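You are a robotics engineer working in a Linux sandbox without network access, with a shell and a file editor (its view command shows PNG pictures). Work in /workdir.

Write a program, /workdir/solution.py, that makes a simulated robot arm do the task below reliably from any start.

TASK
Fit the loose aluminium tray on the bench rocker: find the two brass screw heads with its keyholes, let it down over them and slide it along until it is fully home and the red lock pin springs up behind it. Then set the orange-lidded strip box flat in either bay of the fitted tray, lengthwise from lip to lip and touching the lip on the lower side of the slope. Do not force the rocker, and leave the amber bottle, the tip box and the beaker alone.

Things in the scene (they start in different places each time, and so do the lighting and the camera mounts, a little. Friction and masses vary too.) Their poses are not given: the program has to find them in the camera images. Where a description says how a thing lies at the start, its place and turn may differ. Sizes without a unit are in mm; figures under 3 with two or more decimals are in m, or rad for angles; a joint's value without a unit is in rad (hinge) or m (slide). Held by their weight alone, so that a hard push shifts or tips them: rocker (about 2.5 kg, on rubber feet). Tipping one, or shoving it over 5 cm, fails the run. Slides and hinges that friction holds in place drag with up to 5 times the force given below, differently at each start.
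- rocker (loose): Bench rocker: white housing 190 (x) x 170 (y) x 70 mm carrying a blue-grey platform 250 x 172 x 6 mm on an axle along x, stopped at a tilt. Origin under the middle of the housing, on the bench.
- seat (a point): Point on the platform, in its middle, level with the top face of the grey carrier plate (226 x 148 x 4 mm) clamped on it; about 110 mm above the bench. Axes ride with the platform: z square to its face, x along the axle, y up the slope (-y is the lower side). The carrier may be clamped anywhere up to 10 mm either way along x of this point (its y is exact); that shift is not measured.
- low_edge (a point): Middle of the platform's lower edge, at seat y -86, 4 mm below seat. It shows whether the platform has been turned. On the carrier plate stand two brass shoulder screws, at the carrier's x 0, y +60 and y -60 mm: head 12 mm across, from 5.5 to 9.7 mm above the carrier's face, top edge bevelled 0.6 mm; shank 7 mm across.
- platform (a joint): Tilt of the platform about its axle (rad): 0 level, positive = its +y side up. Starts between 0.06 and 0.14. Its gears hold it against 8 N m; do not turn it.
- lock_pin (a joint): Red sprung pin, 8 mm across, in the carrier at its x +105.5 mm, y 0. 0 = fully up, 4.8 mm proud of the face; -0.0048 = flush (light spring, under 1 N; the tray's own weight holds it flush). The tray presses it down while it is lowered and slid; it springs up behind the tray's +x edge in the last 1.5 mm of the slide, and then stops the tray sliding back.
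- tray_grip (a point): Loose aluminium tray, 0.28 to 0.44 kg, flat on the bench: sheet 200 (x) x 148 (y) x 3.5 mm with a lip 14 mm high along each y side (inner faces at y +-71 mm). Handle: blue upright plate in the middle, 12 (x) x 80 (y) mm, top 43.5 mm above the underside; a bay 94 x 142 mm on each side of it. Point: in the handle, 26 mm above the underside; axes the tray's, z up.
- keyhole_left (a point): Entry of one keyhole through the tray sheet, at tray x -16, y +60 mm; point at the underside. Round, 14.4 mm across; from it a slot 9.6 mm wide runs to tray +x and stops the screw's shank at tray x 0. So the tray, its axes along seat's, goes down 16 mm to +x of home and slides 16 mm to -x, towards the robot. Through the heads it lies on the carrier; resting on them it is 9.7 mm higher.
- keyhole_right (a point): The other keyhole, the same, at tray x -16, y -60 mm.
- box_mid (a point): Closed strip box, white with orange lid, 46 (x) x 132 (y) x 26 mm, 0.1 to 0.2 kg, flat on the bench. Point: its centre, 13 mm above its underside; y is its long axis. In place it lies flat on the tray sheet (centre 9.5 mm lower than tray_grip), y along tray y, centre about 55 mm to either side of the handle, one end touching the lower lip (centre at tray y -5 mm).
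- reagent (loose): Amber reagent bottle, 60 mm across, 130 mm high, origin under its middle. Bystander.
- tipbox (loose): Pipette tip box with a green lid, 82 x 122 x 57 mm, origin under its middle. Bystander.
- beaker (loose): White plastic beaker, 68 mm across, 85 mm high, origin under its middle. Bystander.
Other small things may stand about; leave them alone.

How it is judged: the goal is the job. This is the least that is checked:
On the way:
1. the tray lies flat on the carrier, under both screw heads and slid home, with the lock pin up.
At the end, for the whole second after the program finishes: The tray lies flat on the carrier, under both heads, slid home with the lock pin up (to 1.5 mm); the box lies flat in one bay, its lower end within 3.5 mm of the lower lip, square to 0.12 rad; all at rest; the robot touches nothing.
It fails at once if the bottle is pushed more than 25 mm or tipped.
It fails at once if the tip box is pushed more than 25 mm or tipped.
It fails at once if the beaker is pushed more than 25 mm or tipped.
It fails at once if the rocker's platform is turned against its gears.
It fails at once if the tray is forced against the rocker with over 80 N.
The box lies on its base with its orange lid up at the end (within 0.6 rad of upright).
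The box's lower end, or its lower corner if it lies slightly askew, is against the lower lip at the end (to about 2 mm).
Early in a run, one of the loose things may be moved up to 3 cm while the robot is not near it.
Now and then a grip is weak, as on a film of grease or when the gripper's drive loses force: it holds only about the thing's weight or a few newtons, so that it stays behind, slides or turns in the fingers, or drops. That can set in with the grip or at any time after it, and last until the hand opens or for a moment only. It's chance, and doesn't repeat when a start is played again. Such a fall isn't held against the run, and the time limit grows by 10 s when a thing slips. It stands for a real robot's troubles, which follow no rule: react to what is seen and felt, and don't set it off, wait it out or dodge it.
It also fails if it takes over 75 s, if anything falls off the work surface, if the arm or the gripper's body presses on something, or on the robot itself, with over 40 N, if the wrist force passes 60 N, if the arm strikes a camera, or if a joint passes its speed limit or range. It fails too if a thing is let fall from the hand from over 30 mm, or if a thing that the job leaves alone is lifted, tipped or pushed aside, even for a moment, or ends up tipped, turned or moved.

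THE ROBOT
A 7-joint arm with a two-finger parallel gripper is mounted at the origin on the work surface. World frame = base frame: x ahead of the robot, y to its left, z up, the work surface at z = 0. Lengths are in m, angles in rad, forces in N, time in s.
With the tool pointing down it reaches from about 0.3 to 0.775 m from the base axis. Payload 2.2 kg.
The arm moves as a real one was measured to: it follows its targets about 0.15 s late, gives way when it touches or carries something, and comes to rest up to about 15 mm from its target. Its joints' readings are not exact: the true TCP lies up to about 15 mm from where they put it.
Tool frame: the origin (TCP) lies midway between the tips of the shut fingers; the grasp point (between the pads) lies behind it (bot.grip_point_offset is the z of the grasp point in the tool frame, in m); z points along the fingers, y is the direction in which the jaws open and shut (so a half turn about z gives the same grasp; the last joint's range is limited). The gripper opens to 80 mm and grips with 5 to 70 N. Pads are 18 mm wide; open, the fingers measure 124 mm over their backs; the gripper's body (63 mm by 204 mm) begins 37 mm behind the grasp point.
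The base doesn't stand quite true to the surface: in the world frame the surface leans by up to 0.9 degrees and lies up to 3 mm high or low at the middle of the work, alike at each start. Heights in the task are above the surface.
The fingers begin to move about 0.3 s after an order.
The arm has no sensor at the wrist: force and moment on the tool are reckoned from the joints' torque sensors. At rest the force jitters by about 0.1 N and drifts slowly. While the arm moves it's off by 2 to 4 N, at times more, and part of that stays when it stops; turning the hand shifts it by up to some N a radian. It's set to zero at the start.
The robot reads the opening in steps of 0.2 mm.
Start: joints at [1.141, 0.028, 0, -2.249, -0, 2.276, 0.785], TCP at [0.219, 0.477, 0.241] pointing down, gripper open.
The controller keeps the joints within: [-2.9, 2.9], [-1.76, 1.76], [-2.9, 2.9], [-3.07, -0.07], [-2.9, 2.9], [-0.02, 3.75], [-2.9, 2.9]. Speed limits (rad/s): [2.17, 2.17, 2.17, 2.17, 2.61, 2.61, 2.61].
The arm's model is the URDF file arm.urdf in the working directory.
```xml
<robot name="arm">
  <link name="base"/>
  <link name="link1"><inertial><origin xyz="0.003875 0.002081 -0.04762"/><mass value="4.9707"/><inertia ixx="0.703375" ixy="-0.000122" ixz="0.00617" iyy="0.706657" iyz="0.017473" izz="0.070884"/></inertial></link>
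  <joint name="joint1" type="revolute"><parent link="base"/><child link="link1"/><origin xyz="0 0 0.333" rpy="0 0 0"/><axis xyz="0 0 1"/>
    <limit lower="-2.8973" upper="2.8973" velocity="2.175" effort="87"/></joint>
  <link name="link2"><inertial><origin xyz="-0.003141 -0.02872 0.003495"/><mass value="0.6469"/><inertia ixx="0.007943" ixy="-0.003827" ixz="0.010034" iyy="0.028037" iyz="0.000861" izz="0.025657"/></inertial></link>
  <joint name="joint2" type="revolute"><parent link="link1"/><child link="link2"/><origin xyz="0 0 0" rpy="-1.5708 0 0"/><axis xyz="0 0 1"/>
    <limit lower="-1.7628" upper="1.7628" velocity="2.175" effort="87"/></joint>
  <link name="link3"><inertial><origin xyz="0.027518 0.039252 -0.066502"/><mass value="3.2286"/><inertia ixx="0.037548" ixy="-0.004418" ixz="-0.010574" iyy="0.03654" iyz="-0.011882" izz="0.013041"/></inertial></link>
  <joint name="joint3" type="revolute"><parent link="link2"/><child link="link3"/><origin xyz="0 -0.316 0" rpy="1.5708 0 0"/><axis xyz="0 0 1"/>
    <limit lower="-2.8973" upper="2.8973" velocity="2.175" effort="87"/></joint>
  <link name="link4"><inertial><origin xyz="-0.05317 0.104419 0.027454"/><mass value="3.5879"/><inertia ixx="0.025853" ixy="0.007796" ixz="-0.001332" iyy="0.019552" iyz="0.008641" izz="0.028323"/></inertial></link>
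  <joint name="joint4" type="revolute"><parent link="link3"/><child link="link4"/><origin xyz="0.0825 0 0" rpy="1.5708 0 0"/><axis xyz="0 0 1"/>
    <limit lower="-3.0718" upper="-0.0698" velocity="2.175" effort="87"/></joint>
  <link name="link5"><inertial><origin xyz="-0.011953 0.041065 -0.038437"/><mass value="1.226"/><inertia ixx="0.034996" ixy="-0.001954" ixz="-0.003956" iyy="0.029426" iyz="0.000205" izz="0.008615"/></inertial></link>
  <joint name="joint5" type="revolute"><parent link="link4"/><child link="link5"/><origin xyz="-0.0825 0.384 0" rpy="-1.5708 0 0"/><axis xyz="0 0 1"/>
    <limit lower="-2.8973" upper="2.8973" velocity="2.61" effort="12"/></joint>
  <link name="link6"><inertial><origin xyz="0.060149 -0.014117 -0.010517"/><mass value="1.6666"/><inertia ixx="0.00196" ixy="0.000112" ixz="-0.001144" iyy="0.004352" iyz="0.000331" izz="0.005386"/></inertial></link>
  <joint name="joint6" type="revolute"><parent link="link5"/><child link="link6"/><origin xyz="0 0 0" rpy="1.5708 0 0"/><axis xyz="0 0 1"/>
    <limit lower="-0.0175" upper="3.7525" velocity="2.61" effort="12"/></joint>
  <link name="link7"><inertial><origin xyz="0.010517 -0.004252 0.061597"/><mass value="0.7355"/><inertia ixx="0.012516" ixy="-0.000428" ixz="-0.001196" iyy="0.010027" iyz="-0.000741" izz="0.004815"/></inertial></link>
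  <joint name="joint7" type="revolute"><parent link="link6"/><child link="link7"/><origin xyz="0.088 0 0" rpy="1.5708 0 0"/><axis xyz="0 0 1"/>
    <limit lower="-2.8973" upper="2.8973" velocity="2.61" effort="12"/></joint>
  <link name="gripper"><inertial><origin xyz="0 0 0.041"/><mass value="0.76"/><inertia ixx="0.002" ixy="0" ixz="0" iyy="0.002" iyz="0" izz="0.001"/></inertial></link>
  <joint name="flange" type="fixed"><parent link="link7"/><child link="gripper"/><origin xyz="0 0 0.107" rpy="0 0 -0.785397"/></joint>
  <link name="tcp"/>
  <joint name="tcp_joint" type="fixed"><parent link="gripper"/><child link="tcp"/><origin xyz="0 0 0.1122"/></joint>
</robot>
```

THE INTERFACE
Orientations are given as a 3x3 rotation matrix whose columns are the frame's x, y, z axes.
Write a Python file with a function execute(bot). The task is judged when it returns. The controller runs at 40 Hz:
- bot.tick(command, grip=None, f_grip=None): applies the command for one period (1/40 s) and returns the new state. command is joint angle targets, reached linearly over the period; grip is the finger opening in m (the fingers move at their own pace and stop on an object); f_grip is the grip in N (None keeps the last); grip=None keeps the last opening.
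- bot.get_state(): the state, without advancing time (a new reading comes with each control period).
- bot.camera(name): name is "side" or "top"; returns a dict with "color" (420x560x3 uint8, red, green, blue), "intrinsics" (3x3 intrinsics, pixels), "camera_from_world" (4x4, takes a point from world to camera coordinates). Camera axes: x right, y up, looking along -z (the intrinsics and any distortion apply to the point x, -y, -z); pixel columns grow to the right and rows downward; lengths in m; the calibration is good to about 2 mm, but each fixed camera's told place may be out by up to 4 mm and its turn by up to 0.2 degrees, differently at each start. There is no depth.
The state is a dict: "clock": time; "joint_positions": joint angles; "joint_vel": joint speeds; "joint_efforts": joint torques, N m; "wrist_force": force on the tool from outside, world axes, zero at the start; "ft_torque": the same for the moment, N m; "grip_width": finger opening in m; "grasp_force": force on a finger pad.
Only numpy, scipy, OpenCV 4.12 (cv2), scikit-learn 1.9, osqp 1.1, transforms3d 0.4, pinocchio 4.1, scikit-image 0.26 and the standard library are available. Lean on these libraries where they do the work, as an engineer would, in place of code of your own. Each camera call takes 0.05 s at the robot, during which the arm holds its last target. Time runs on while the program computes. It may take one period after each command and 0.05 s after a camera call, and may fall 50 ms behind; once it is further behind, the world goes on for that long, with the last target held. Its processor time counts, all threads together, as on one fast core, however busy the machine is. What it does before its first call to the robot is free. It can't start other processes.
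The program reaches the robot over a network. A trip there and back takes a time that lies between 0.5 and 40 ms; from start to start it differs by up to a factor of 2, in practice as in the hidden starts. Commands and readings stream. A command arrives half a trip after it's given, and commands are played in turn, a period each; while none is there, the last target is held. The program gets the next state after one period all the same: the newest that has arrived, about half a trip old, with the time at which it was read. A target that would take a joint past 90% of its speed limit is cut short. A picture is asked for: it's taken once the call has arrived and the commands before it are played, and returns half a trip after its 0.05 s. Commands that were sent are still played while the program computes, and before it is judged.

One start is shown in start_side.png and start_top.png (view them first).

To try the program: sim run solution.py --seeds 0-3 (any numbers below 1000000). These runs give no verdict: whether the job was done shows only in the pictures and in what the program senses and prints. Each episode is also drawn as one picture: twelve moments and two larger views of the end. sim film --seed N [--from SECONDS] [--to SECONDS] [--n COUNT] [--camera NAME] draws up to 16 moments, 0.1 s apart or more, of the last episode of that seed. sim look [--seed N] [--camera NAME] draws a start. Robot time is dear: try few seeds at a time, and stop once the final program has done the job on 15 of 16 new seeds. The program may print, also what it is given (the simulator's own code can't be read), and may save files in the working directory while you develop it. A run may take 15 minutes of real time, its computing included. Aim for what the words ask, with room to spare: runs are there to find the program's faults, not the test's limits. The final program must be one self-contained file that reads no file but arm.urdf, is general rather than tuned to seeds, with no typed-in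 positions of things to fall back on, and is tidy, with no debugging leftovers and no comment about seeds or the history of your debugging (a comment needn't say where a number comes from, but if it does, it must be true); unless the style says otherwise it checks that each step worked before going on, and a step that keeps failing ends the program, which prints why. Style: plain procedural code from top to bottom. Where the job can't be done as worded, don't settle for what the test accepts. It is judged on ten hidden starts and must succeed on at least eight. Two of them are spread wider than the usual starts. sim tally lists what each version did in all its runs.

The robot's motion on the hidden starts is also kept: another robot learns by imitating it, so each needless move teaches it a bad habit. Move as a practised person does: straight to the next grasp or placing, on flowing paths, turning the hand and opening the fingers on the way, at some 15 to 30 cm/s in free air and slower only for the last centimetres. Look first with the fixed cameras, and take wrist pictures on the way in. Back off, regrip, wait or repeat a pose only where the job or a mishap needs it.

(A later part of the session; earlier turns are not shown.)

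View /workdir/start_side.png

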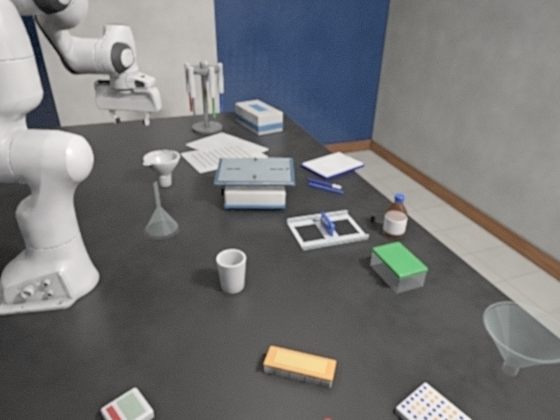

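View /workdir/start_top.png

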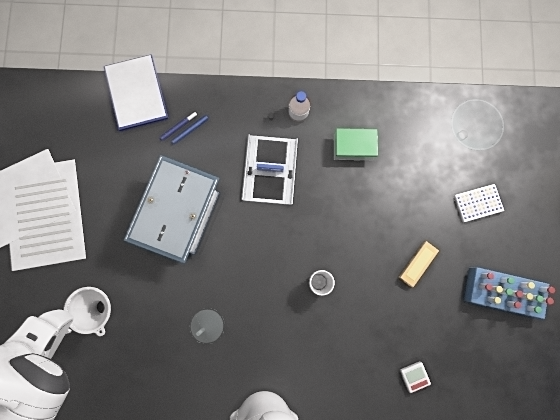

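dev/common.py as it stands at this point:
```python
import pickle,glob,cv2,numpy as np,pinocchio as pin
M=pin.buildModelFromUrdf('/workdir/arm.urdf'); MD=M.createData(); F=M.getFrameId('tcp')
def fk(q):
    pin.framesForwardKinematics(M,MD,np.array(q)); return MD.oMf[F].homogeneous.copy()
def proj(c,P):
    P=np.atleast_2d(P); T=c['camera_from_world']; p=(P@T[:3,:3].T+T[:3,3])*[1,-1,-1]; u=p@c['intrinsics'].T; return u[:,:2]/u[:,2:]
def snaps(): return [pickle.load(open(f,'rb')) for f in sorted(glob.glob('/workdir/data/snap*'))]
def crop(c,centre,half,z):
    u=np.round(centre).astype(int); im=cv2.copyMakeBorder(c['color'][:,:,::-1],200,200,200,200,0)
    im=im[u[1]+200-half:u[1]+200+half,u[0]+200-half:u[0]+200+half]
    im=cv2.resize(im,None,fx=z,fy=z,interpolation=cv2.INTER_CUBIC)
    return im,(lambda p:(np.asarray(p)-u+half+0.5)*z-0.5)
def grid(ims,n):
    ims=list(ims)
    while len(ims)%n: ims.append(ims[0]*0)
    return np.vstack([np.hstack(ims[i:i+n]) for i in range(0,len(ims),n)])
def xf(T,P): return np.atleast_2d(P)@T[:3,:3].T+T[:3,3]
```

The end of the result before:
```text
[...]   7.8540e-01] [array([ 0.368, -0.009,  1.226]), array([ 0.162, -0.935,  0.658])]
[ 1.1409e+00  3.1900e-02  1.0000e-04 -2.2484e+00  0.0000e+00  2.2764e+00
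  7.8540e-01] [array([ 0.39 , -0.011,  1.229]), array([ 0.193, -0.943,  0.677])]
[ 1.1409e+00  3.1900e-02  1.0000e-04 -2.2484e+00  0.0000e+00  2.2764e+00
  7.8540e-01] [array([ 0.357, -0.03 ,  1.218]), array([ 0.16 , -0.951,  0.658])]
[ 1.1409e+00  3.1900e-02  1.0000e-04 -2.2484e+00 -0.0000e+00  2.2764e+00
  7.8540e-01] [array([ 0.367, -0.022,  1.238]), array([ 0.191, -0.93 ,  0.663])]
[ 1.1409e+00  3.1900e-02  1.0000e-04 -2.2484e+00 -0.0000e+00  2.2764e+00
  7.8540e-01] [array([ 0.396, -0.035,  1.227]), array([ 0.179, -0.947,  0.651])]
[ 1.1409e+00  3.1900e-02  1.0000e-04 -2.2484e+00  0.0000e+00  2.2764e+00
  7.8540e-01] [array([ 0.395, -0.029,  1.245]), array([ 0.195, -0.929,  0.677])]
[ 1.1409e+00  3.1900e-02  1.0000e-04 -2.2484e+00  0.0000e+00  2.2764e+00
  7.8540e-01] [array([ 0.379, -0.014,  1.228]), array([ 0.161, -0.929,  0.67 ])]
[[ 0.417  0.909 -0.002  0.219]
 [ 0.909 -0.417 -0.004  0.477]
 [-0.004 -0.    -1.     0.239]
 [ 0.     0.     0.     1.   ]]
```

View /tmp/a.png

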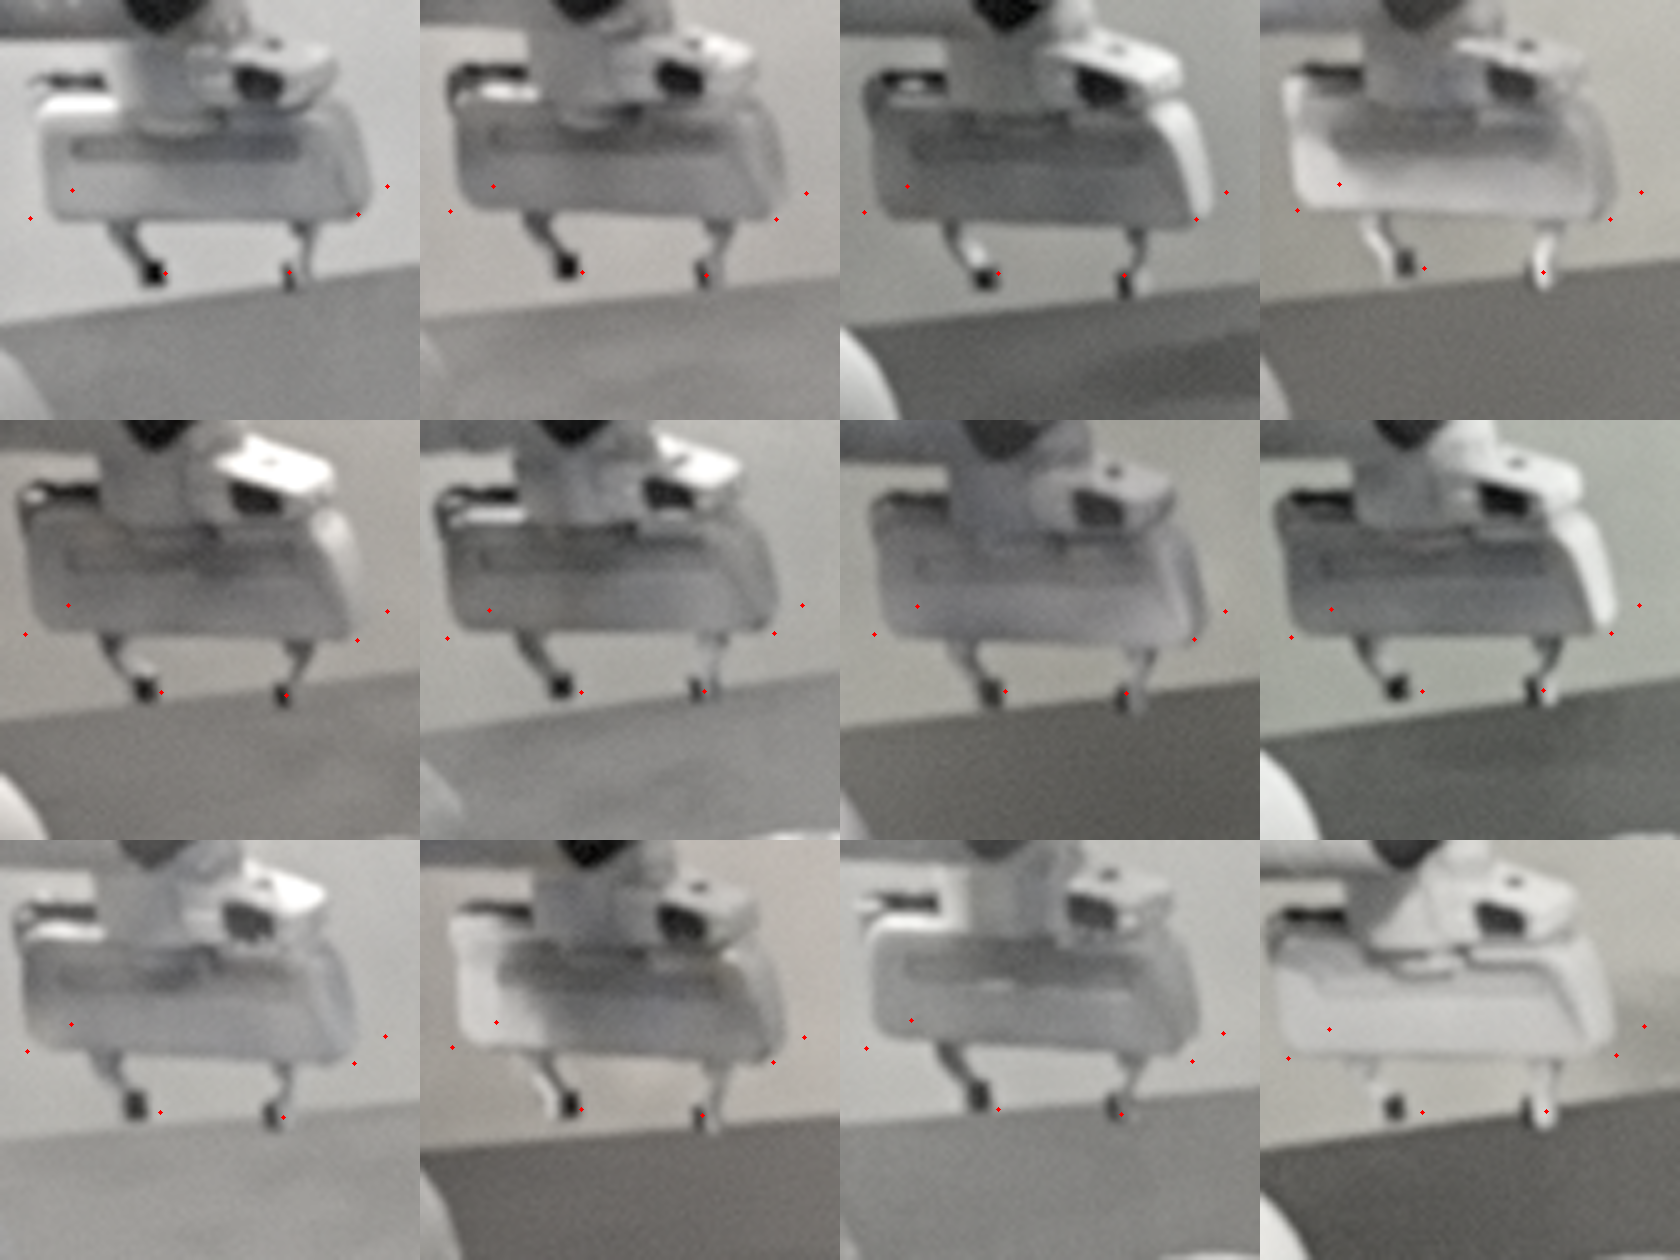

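```bash
cd /workdir/dev; cat > vis0.py <<'E'
from common import *
from scipy import fft
import time
def pose(x,y,z,yaw=0,tilt=0):
    T=np.eye(4); T[:3,:3]=pin.rpy.rpyToMatrix(tilt,0,yaw); T[:3,3]=x,y,z; return T
def rectify(c,T,x0,x1,y0,y1,res,interp=cv2.INTER_LINEAR):
    """rows along x, columns along y"""
    P=c['intrinsics']@np.diag([1,-1,-1.])@(c['camera_from_world']@T)[:3]
    H=P@np.array([[0,res,x0],[res,0,y0],[0,0,0],[0,0,1]])
    return cv2.warpPerspective(c['color'].astype(np.float32),H,(int(round((y1-y0)/res)),int(round((x1-x0)/res))),flags=interp|cv2.WARP_INVERSE_MAP,borderMode=cv2.BORDER_REPLICATE)
def rect(x0,x1,y0,y1,z):
    c=np.array([[x0,y0,z],[x1,y0,z],[x1,y1,z],[x0,y1,z]])/1000
    return [(c[i],c[(i+1)%4]) for i in range(4)]
def sample(edges,step):
    P=[];Dn=[]
    for a,b in edges:
        L=np.linalg.norm(b-a); n=max(1,int(round(L/step)))
        for t in (np.arange(n)+.5)/n: P.append(a+t*(b-a)); Dn.append((b-a)/L)
    return np.array(P),np.array(Dn)
TRAY=rect(-100,100,-74,74,0)+rect(20,88,-42,42,0)+rect(-88,-20,-42,42,0)
ROCK=rect(-125,125,-86,86,0)+rect(-113,113,-74,74,0)
def search(c,edges,z):
    res=.004; x0,y0=.1,-.64
    I=rectify(c,pose(0,0,z),x0,x0+192*res,y0,y0+320*res,res)
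    g=np.log(I.mean(2)+20)
    G=cv2.Sobel(g,-1,1,0)*1j/8+cv2.Sobel(g,-1,0,1)/8
    C=(G*G/(abs(G)**2+.04**2)).astype(np.complex64)
    C=cv2.GaussianBlur(C.real,(0,0),.8)+1j*cv2.GaussianBlur(C.imag,(0,0),.8)
    FC=fft.fft2(C); P,Dn=sample(edges,res); p=P[:,0]+1j*P[:,1]; n=(Dn[:,0]+1j*Dn[:,1])*1j
    best=(-1,)
    for yaw in np.radians(np.arange(-90,90,4)):
        r=np.exp(1j*yaw); K=np.zeros_like(C); q=p*r/res
        K[np.round(q.real).astype(int),np.round(q.imag).astype(int)]=(n*r)**2
        S=fft.ifft2(FC*fft.fft2(K).conj()).real/len(p)
        i,j=np.unravel_index(S.argmax(),S.shape)
        if S[i,j]>best[0]: best=(S[i,j],x0+i*res,y0+j*res,yaw)
    return best
if __name__=='__main__':
    D=snaps(); out=[]
    for d in D:
        t=time.time(); a=search(d['top'],TRAY,.004); b=search(d['top'],ROCK,.108)
        print(np.round(a,3),np.round(b,3),round(time.time()-t,2)); out.append((a,b))
    pickle.dump(out,open('/tmp/coarse.pkl','wb'))
    for k,(z,tilt) in enumerate([(.004,0),(.11,.1)]):
        ims=[rectify(d['top'],pose(o[k][1],o[k][2],z,o[k][3],tilt),-.14,.14,-.1,.1,.0005,cv2.INTER_CUBIC) for d,o in zip(D,out)]
        cv2.imwrite(f'/tmp/r{k}.png',grid([cv2.resize(i,None,fx=.5,fy=.5)[::-1,::-1,::-1] for i in ims],10))
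        ims=np.array(ims); ref=ims.mean(0)
        for it in range(2):
            al=[]
            for im in ims:
                try: _,W=cv2.findTransformECC(ref.mean(2),im.mean(2),np.eye(2,3,dtype=np.float32),cv2.MOTION_AFFINE)
                except: continue
                al.append(cv2.warpAffine(im,W,im.shape[1::-1],flags=cv2.INTER_LINEAR|cv2.WARP_INVERSE_MAP,borderMode=cv2.BORDER_REPLICATE))
            ref=np.mean(al,0)
        np.save(f'/tmp/m{k}.npy',ref)
    m=np.hstack([cv2.resize(np.load(f'/tmp/m{k}.npy'),None,fx=2,fy=2)[::-1,::-1,::-1] for k in (0,1)])
    cv2.imwrite('/tmp/a.png',m)
E
python vis0.py
```

View /tmp/a.png

View /tmp/r1.png

```text
[ 0.723  0.588 -0.156 -0.454] [0.558 0.448 0.276 0.384] 0.15
[ 0.703  0.544 -0.136  0.454] [ 0.566  0.58   0.16  -0.384] 0.13
[ 0.729  0.528 -0.188 -0.384] [0.602 0.456 0.284 0.035] 0.14
[0.817 0.616 0.016 0.035] [ 0.591  0.536  0.328 -0.314] 0.16
[ 0.782  0.468 -0.004  0.175] [ 0.542  0.552  0.228 -0.314] 0.13
[ 0.72   0.652 -0.192  0.524] [ 0.678  0.548  0.144 -0.175] 0.14
[ 0.808  0.488 -0.164 -0.035] [0.653 0.448 0.232 0.244] 0.14
[ 0.789  0.52  -0.104 -0.035] [ 0.576  0.54   0.136 -0.244] 0.16
[ 0.788  0.564 -0.008 -0.035] [0.529 0.508 0.316 0.244] 0.18
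[ 0.71   0.528 -0.096 -0.384] [ 0.614  0.552  0.216 -0.105] 0.16
[ 0.705  0.516 -0.124  0.454] [ 0.614  0.532  0.168 -0.314] 0.13
[ 0.71   0.612 -0.024  0.384] [ 0.631  0.52   0.224 -0.244] 0.16
[ 0.766  0.512 -0.144  0.105] [ 0.564  0.568  0.152 -0.384] 0.2
[ 0.7    0.584 -0.044  0.454] [ 0.505  0.568  0.2   -0.175] 0.18
[ 0.771  0.492 -0.112  0.105] [0.624 0.464 0.316 0.314] 0.16
[ 0.704  0.52  -0.032  0.454] [ 0.555  0.532  0.248 -0.384] 0.16
[ 0.69   0.512  0.064 -0.454] [ 0.596  0.492  0.296 -0.105] 0.13
[ 0.75   0.644 -0.004  0.314] [ 0.605  0.472  0.328 -0.105] 0.16
[ 0.717  0.544  0.036 -0.384] [ 0.606  0.452  0.3   -0.314] 0.16
[ 0.686  0.492 -0.136  0.384] [ 0.568  0.56   0.168 -0.314] 0.14
[ 0.783  0.612 -0.088  0.175] [ 0.555  0.56   0.164 -0.314] 0.13
[ 0.802  0.444 -0.064 -0.035] [0.672 0.604 0.14  0.035] 0.14
[ 0.79   0.564 -0.136  0.035] [0.629 0.452 0.12  0.105] 0.15
[ 0.773  0.652 -0.14  -0.035] [ 0.575  0.544  0.244 -0.314] 0.14
[ 0.746  0.608 -0.136  0.314] [0.465 0.5   0.276 0.035] 0.17
[ 0.733  0.648 -0.004 -0.244] [ 0.594  0.412  0.208 -0.105] 0.14
[ 0.7    0.48  -0.184  0.454] [ 0.629  0.596  0.096 -0.175] 0.14
[ 0.774  0.556 -0.112 -0.314] [0.697 0.548 0.148 0.175] 0.13
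[0.746 0.684 0.08  0.314] [ 0.615  0.48   0.308 -0.384] 0.14
[ 0.751  0.524 -0.056 -0.244] [ 0.552  0.452  0.204 -0.175] 0.16
[ 0.782  0.468 -0.12   0.105] [0.565 0.488 0.172 0.105] 0.13
[ 0.758  0.568 -0.16  -0.175] [ 0.648  0.616  0.1   -0.035] 0.13
[ 0.811  0.564 -0.024 -0.035] [ 0.459  0.536  0.208 -0.175] 0.13
[0.804 0.66  0.012 0.035] [ 0.673  0.504  0.24  -0.175] 0.13
[ 0.711  0.604 -0.12   0.384] [0.574 0.508 0.128 0.384] 0.13
[ 0.715  0.628 -0.064  0.454] [0.624 0.528 0.172 0.105] 0.13
[ 0.701  0.556  0.028 -0.314] [ 0.622  0.552  0.272 -0.105] 0.13
[ 0.726  0.568 -0.024 -0.384] [0.623 0.46  0.32  0.175] 0.14
[ 0.794  0.656 -0.12  -0.035] [0.615 0.508 0.104 0.105] 0.13
[ 0.761  0.556 -0.12   0.175] [ 0.634  0.516  0.156 -0.175] 0.13
[ WARN:0@7.472] global loadsave.cpp:1063 imwrite_ Unsupported depth image for selected encoder is fallbacked to CV_8U.
```

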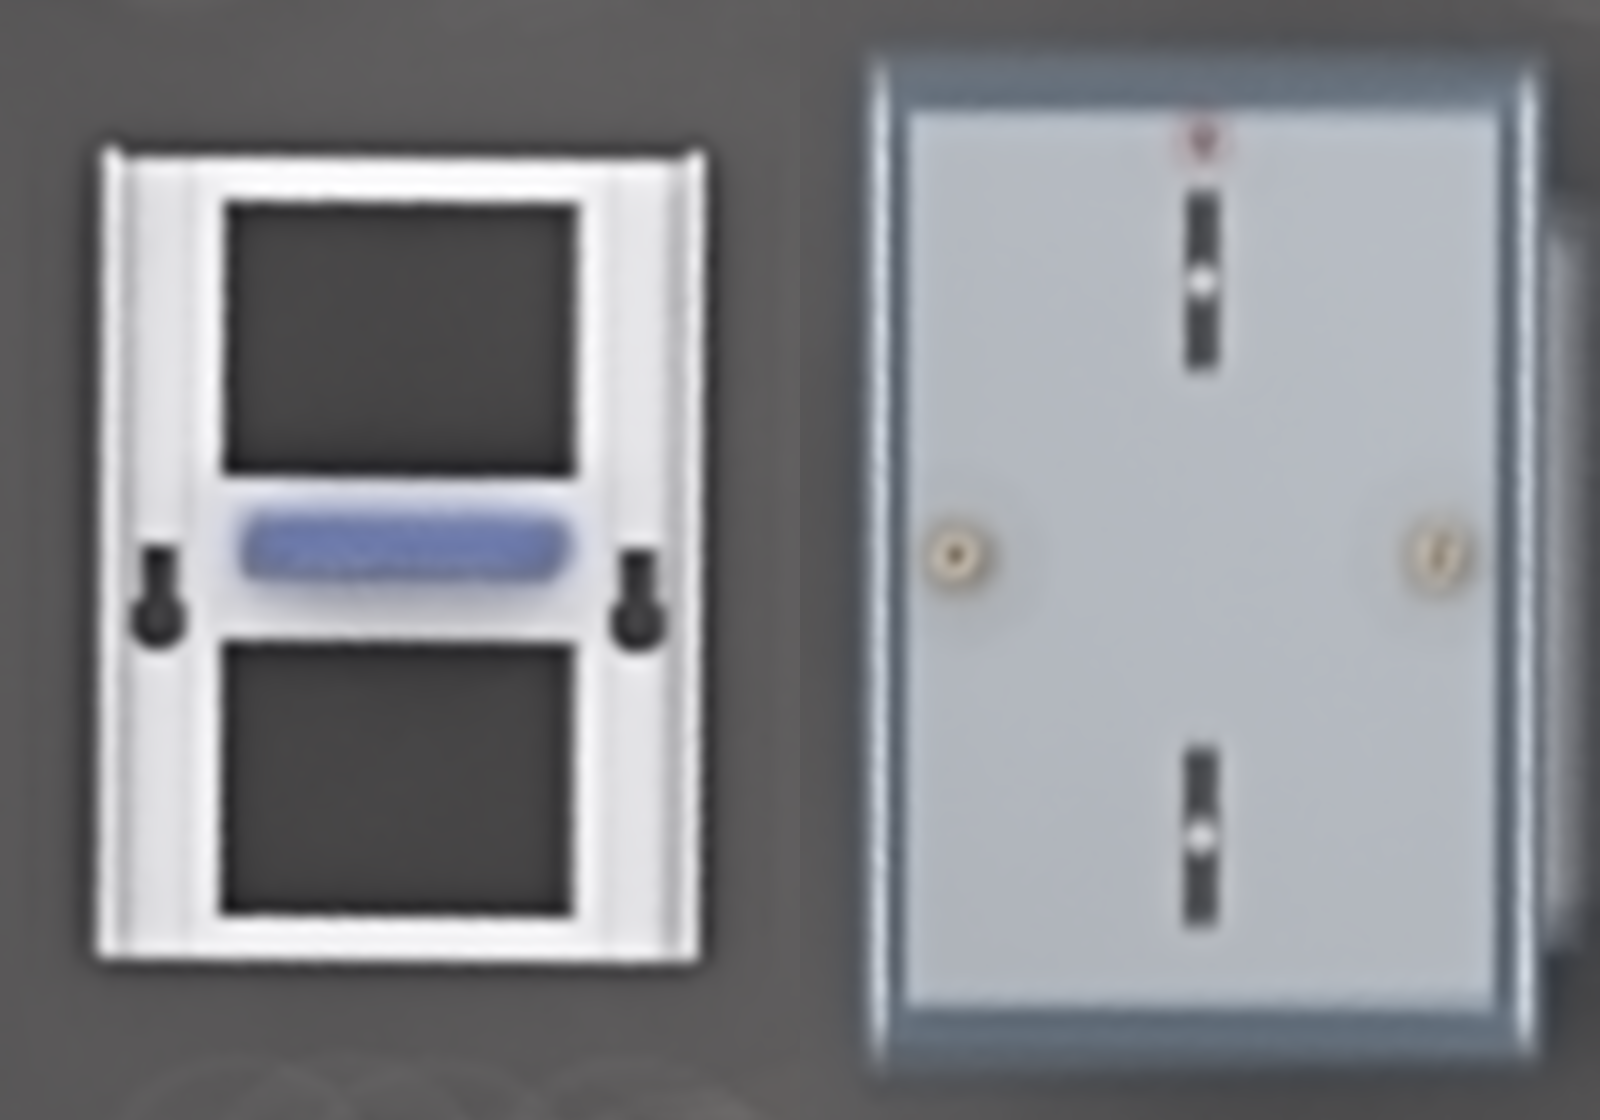

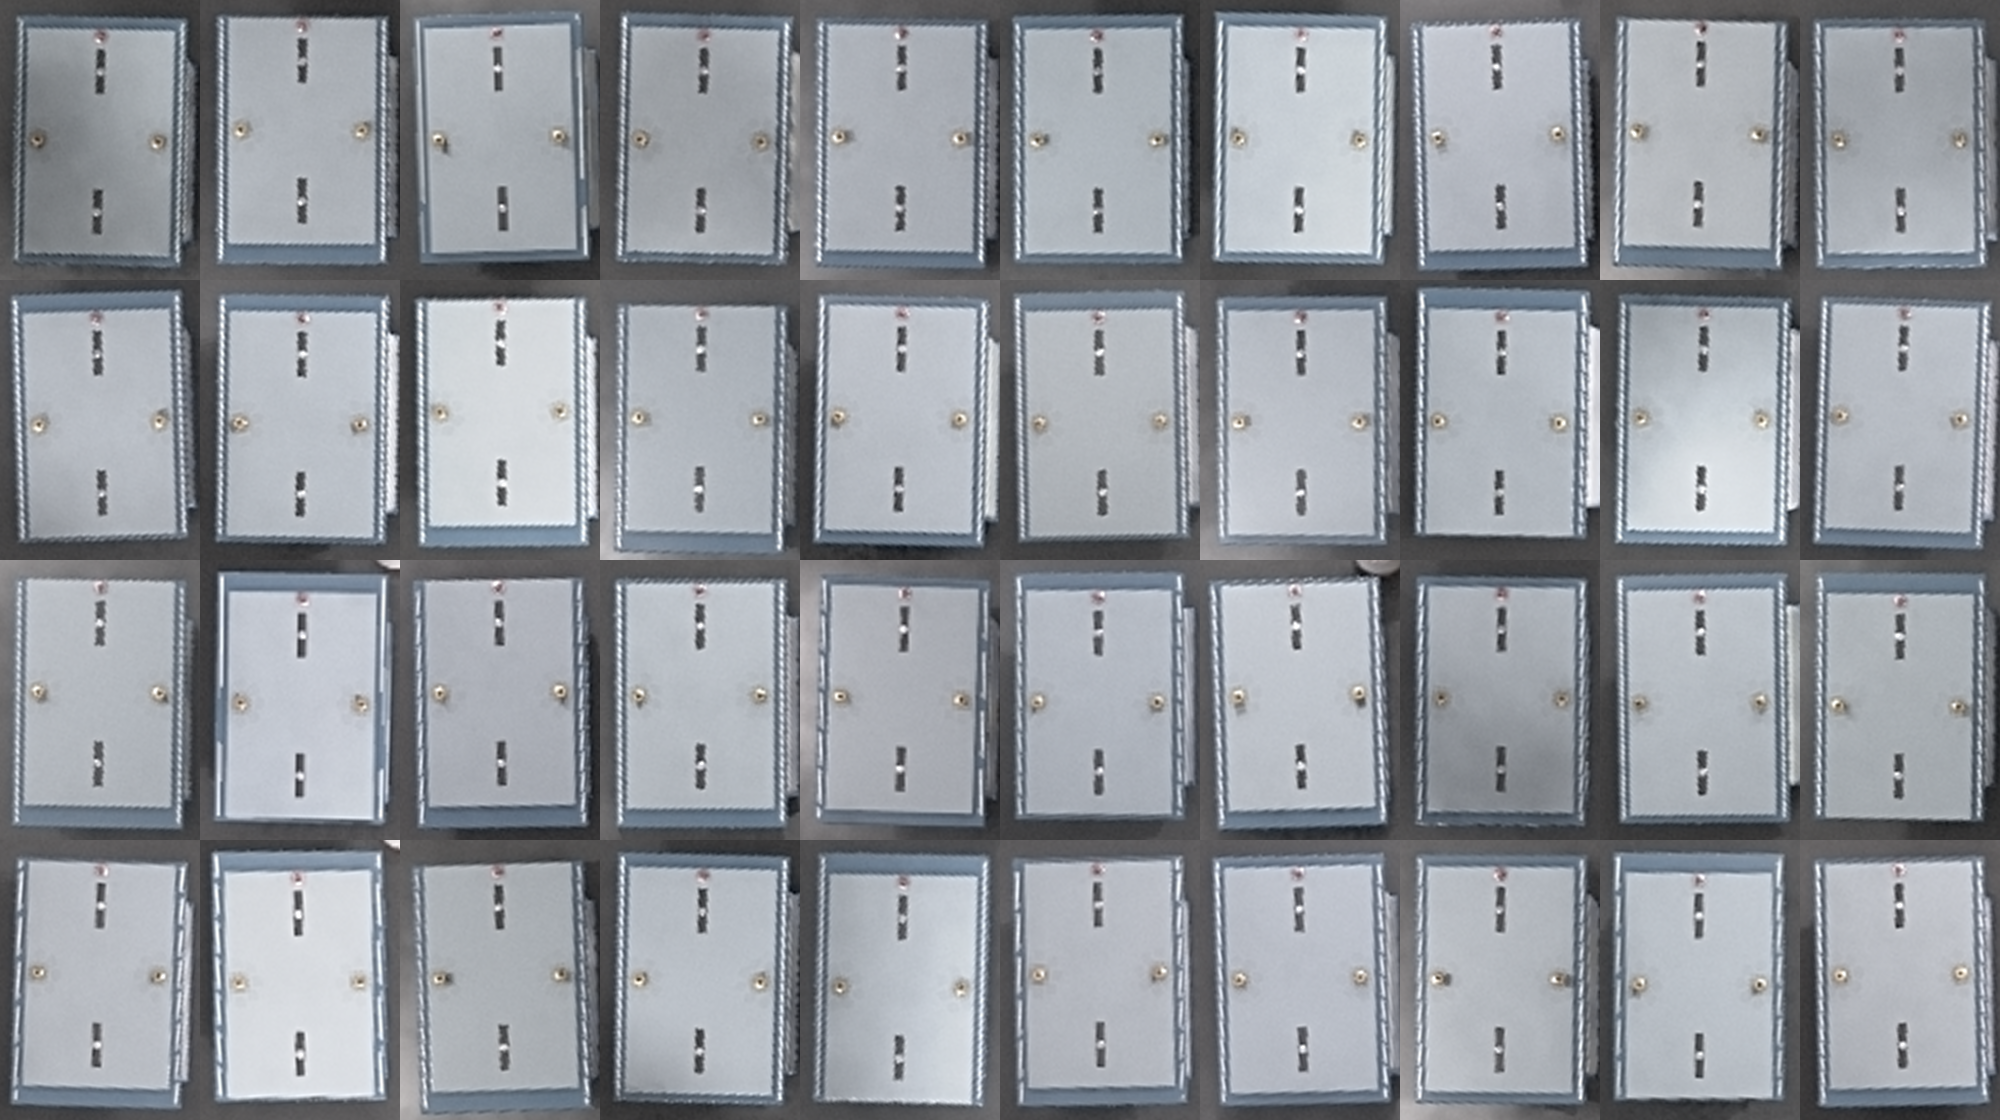

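```bash
cd /workdir; cat > dev/ident.py <<'E'
import numpy as np, pickle, pinocchio as pin
M=pin.buildModelFromUrdf('arm.urdf'); MD=M.createData(); F=M.getFrameId('tcp')
def fk(q):
    pin.framesForwardKinematics(M,MD,q); return MD.oMf[F].homogeneous.copy()
def ik(T,q):
    q=q.copy()
    for i in range(20):
        A=fk(q); e=np.r_[T[:3,3]-A[:3,3],pin.log3(T[:3,:3]@A[:3,:3].T)]
        J=pin.computeFrameJacobian(M,MD,q,F,pin.LOCAL_WORLD_ALIGNED); J[:,2]=0
        q+=np.linalg.lstsq(J,e,rcond=None)[0]
        if abs(e).max()<1e-6: break
    return q
def tool(x,y,z,yaw):
    T=np.eye(4); T[:3,:3]=pin.rpy.rpyToMatrix(0,0,yaw)@np.array([[0,1,0],[1,0,0],[0,0,-1.]]); T[:3,3]=x,y,z; return T
def execute(bot):
    L=[]; P=[]; s=bot.get_state(); q=s['joint_positions'].copy()
    def tick(c,**k): L.append((c.copy(),bot.tick(c,**k)))
    def go(T,dur,hold,**k):
        nonlocal q
        q1=ik(T,q); n=int(dur*40)
        for i in range(1,n+1):
            u=i/n; tick(q+(q1-q)*(u**3*(10-15*u+6*u*u)),**k)
        q=q1
        for i in range(int(hold*40)): tick(q,**k)
    def pic(): P.append(dict(top=bot.camera('top'),side=bot.camera('side'),s=bot.get_state()))
    pic()
    go(tool(.55,.1,.24,0),2.2,.6); pic()
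    go(tool(.58,-.05,.12,0),1.2,1); pic()
    for d in [(.01,0,0),(0,0,0),(0,.01,0),(0,0,0),(0,0,.01),(0,0,0)]:
        go(tool(.58+d[0],-.05+d[1],.12+d[2],0),1.0,.4)
    pic()
    go(tool(.52,-.35,.12,1.),1.8,.6); pic()
    go(tool(.52,-.35,.12,-.5),1.3,.6); pic()
    go(tool(.5,.0,.22,0),1.5,.0,grip=.03); 
    go(tool(.5,.25,.18,0),1.3,.8); pic()
    pickle.dump((L,P),open('data/ident.pkl','wb'))
E
sim run dev/ident.py --seeds 3; cat > dev/plot.py <<'E'
import cv2,numpy as np
COL=[(0,0,220),(0,160,0),(220,0,0),(0,160,200),(200,0,200),(160,160,0),(0,0,0)]
def plot(t,panels,fn='/tmp/p.png',W=1500,H=220,marks=()):
    out=[]
    for name,Y in panels:
        Y=np.asarray(Y,float).reshape(len(t),-1); im=np.full((H,W,3),255,np.uint8); lo,hi=np.nanmin(Y),np.nanmax(Y); hi+=1e-9
        fx=lambda x:60+(x-t[0])/(t[-1]-t[0])*(W-70); fy=lambda y:H-15-(y-lo)/(hi-lo)*(H-30)
        st=10**np.floor(np.log10((hi-lo)/2)); st*= 2 if (hi-lo)/st>10 else 1
        for y in np.arange(np.ceil(lo/st)*st,hi,st):
            cv2.line(im,(60,int(fy(y))),(W,int(fy(y))),(225,)*3); cv2.putText(im,'%.3g'%round(y,6),(2,int(fy(y))+4),0,.4,(0,0,0))
        for x in np.arange(np.ceil(t[0]),t[-1],1):
            cv2.line(im,(int(fx(x)),0),(int(fx(x)),H),(225,)*3); cv2.putText(im,'%g'%x,(int(fx(x)),H-2),0,.4,(0,0,0))
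        for k in range(Y.shape[1]): cv2.polylines(im,[np.c_[fx(t),fy(Y[:,k])].astype(np.int32)],False,COL[k%7],1,cv2.LINE_AA)
        cv2.putText(im,name,(70,14),0,.5,(0,0,0)); out.append(im)
    cv2.imwrite(fn,np.vstack(out))
E
cd dev; python -c "
from common import *; from plot import plot
L,P=pickle.load(open('../data/ident.pkl','rb'))
t=np.array([s['clock'] for c,s in L]); C=np.array([c for c,s in L]); Q=np.array([s['joint_positions'] for c,s in L])
pc=np.array([fk(c)[:3,3] for c in C]); pq=np.array([fk(c)[:3,3] for c in Q])
plot(t,[('qerr mrad',np.clip((Q-C)*1e3,-30,30)),('perr mm',np.clip((pq-pc)*1e3,-20,20)),('F',[s['wrist_force'] for c,s in L]),('M',[s['ft_torque'] for c,s in L]),('small',np.clip((np.c_[pq,pc]-[.58,-.05,.12]*2)*1e3,-12,15)),('w',[s['grip_width'] for c,s in L])])
print(np.diff(t).round(3)[:100])
ims=[]
for d in P[1:]:
  for cam in ('side','top'):
    T=fk(d['s']['joint_positions']); c=d[cam]; w=d['s']['grip_width']/2
    im,f=crop(c,proj(c,xf(T,[0,0,-.05]))[0],60,4)
    for p in f(proj(c,xf(T,[[0,w,0],[0,-w,0],[.0315,.102,-.046],[-.0315,.102,-.046],[.0315,-.102,-.046],[-.0315,-.102,-.046]]))): cv2.circle(im,tuple(np.round(p).astype(int)),2,(0,0,255),-1)
    ims.append(im)
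cv2.imwrite('/tmp/a.png',grid(ims,4))
"
```

View /tmp/p.png

View /tmp/a.png

```text
seed 3: ran (23.4 s)
  peaks (forces smoothed over 0.04 s; joint_speed as a share of its limit): {'wrist_N': 2.12, 'joint_speed': 0.79}
seed 3 drawn, picture: /workdir/pics/film_41_3.png
1 run
[0.025 0.025 0.025 0.025 0.025 0.025 0.025 0.025 0.025 0.025 0.025 0.025
 0.025 0.025 0.025 0.025 0.025 0.025 0.025 0.025 0.025 0.025 0.025 0.025
 0.025 0.025 0.025 0.025 0.025 0.025 0.025 0.025 0.025 0.025 0.025 0.025
 0.025 0.025 0.025 0.025 0.025 0.025 0.025 0.025 0.025 0.025 0.025 0.025
 0.025 0.025 0.025 0.025 0.025 0.025 0.025 0.025 0.025 0.025 0.025 0.025
 0.025 0.025 0.025 0.025 0.025 0.025 0.025 0.025 0.025 0.025 0.025 0.025
 0.025 0.025 0.025 0.025 0.025 0.025 0.025 0.025 0.025 0.025 0.025 0.025
 0.025 0.025 0.025 0.025 0.025 0.025 0.025 0.025 0.025 0.025 0.025 0.025
 0.025 0.025 0.025 0.025]
```

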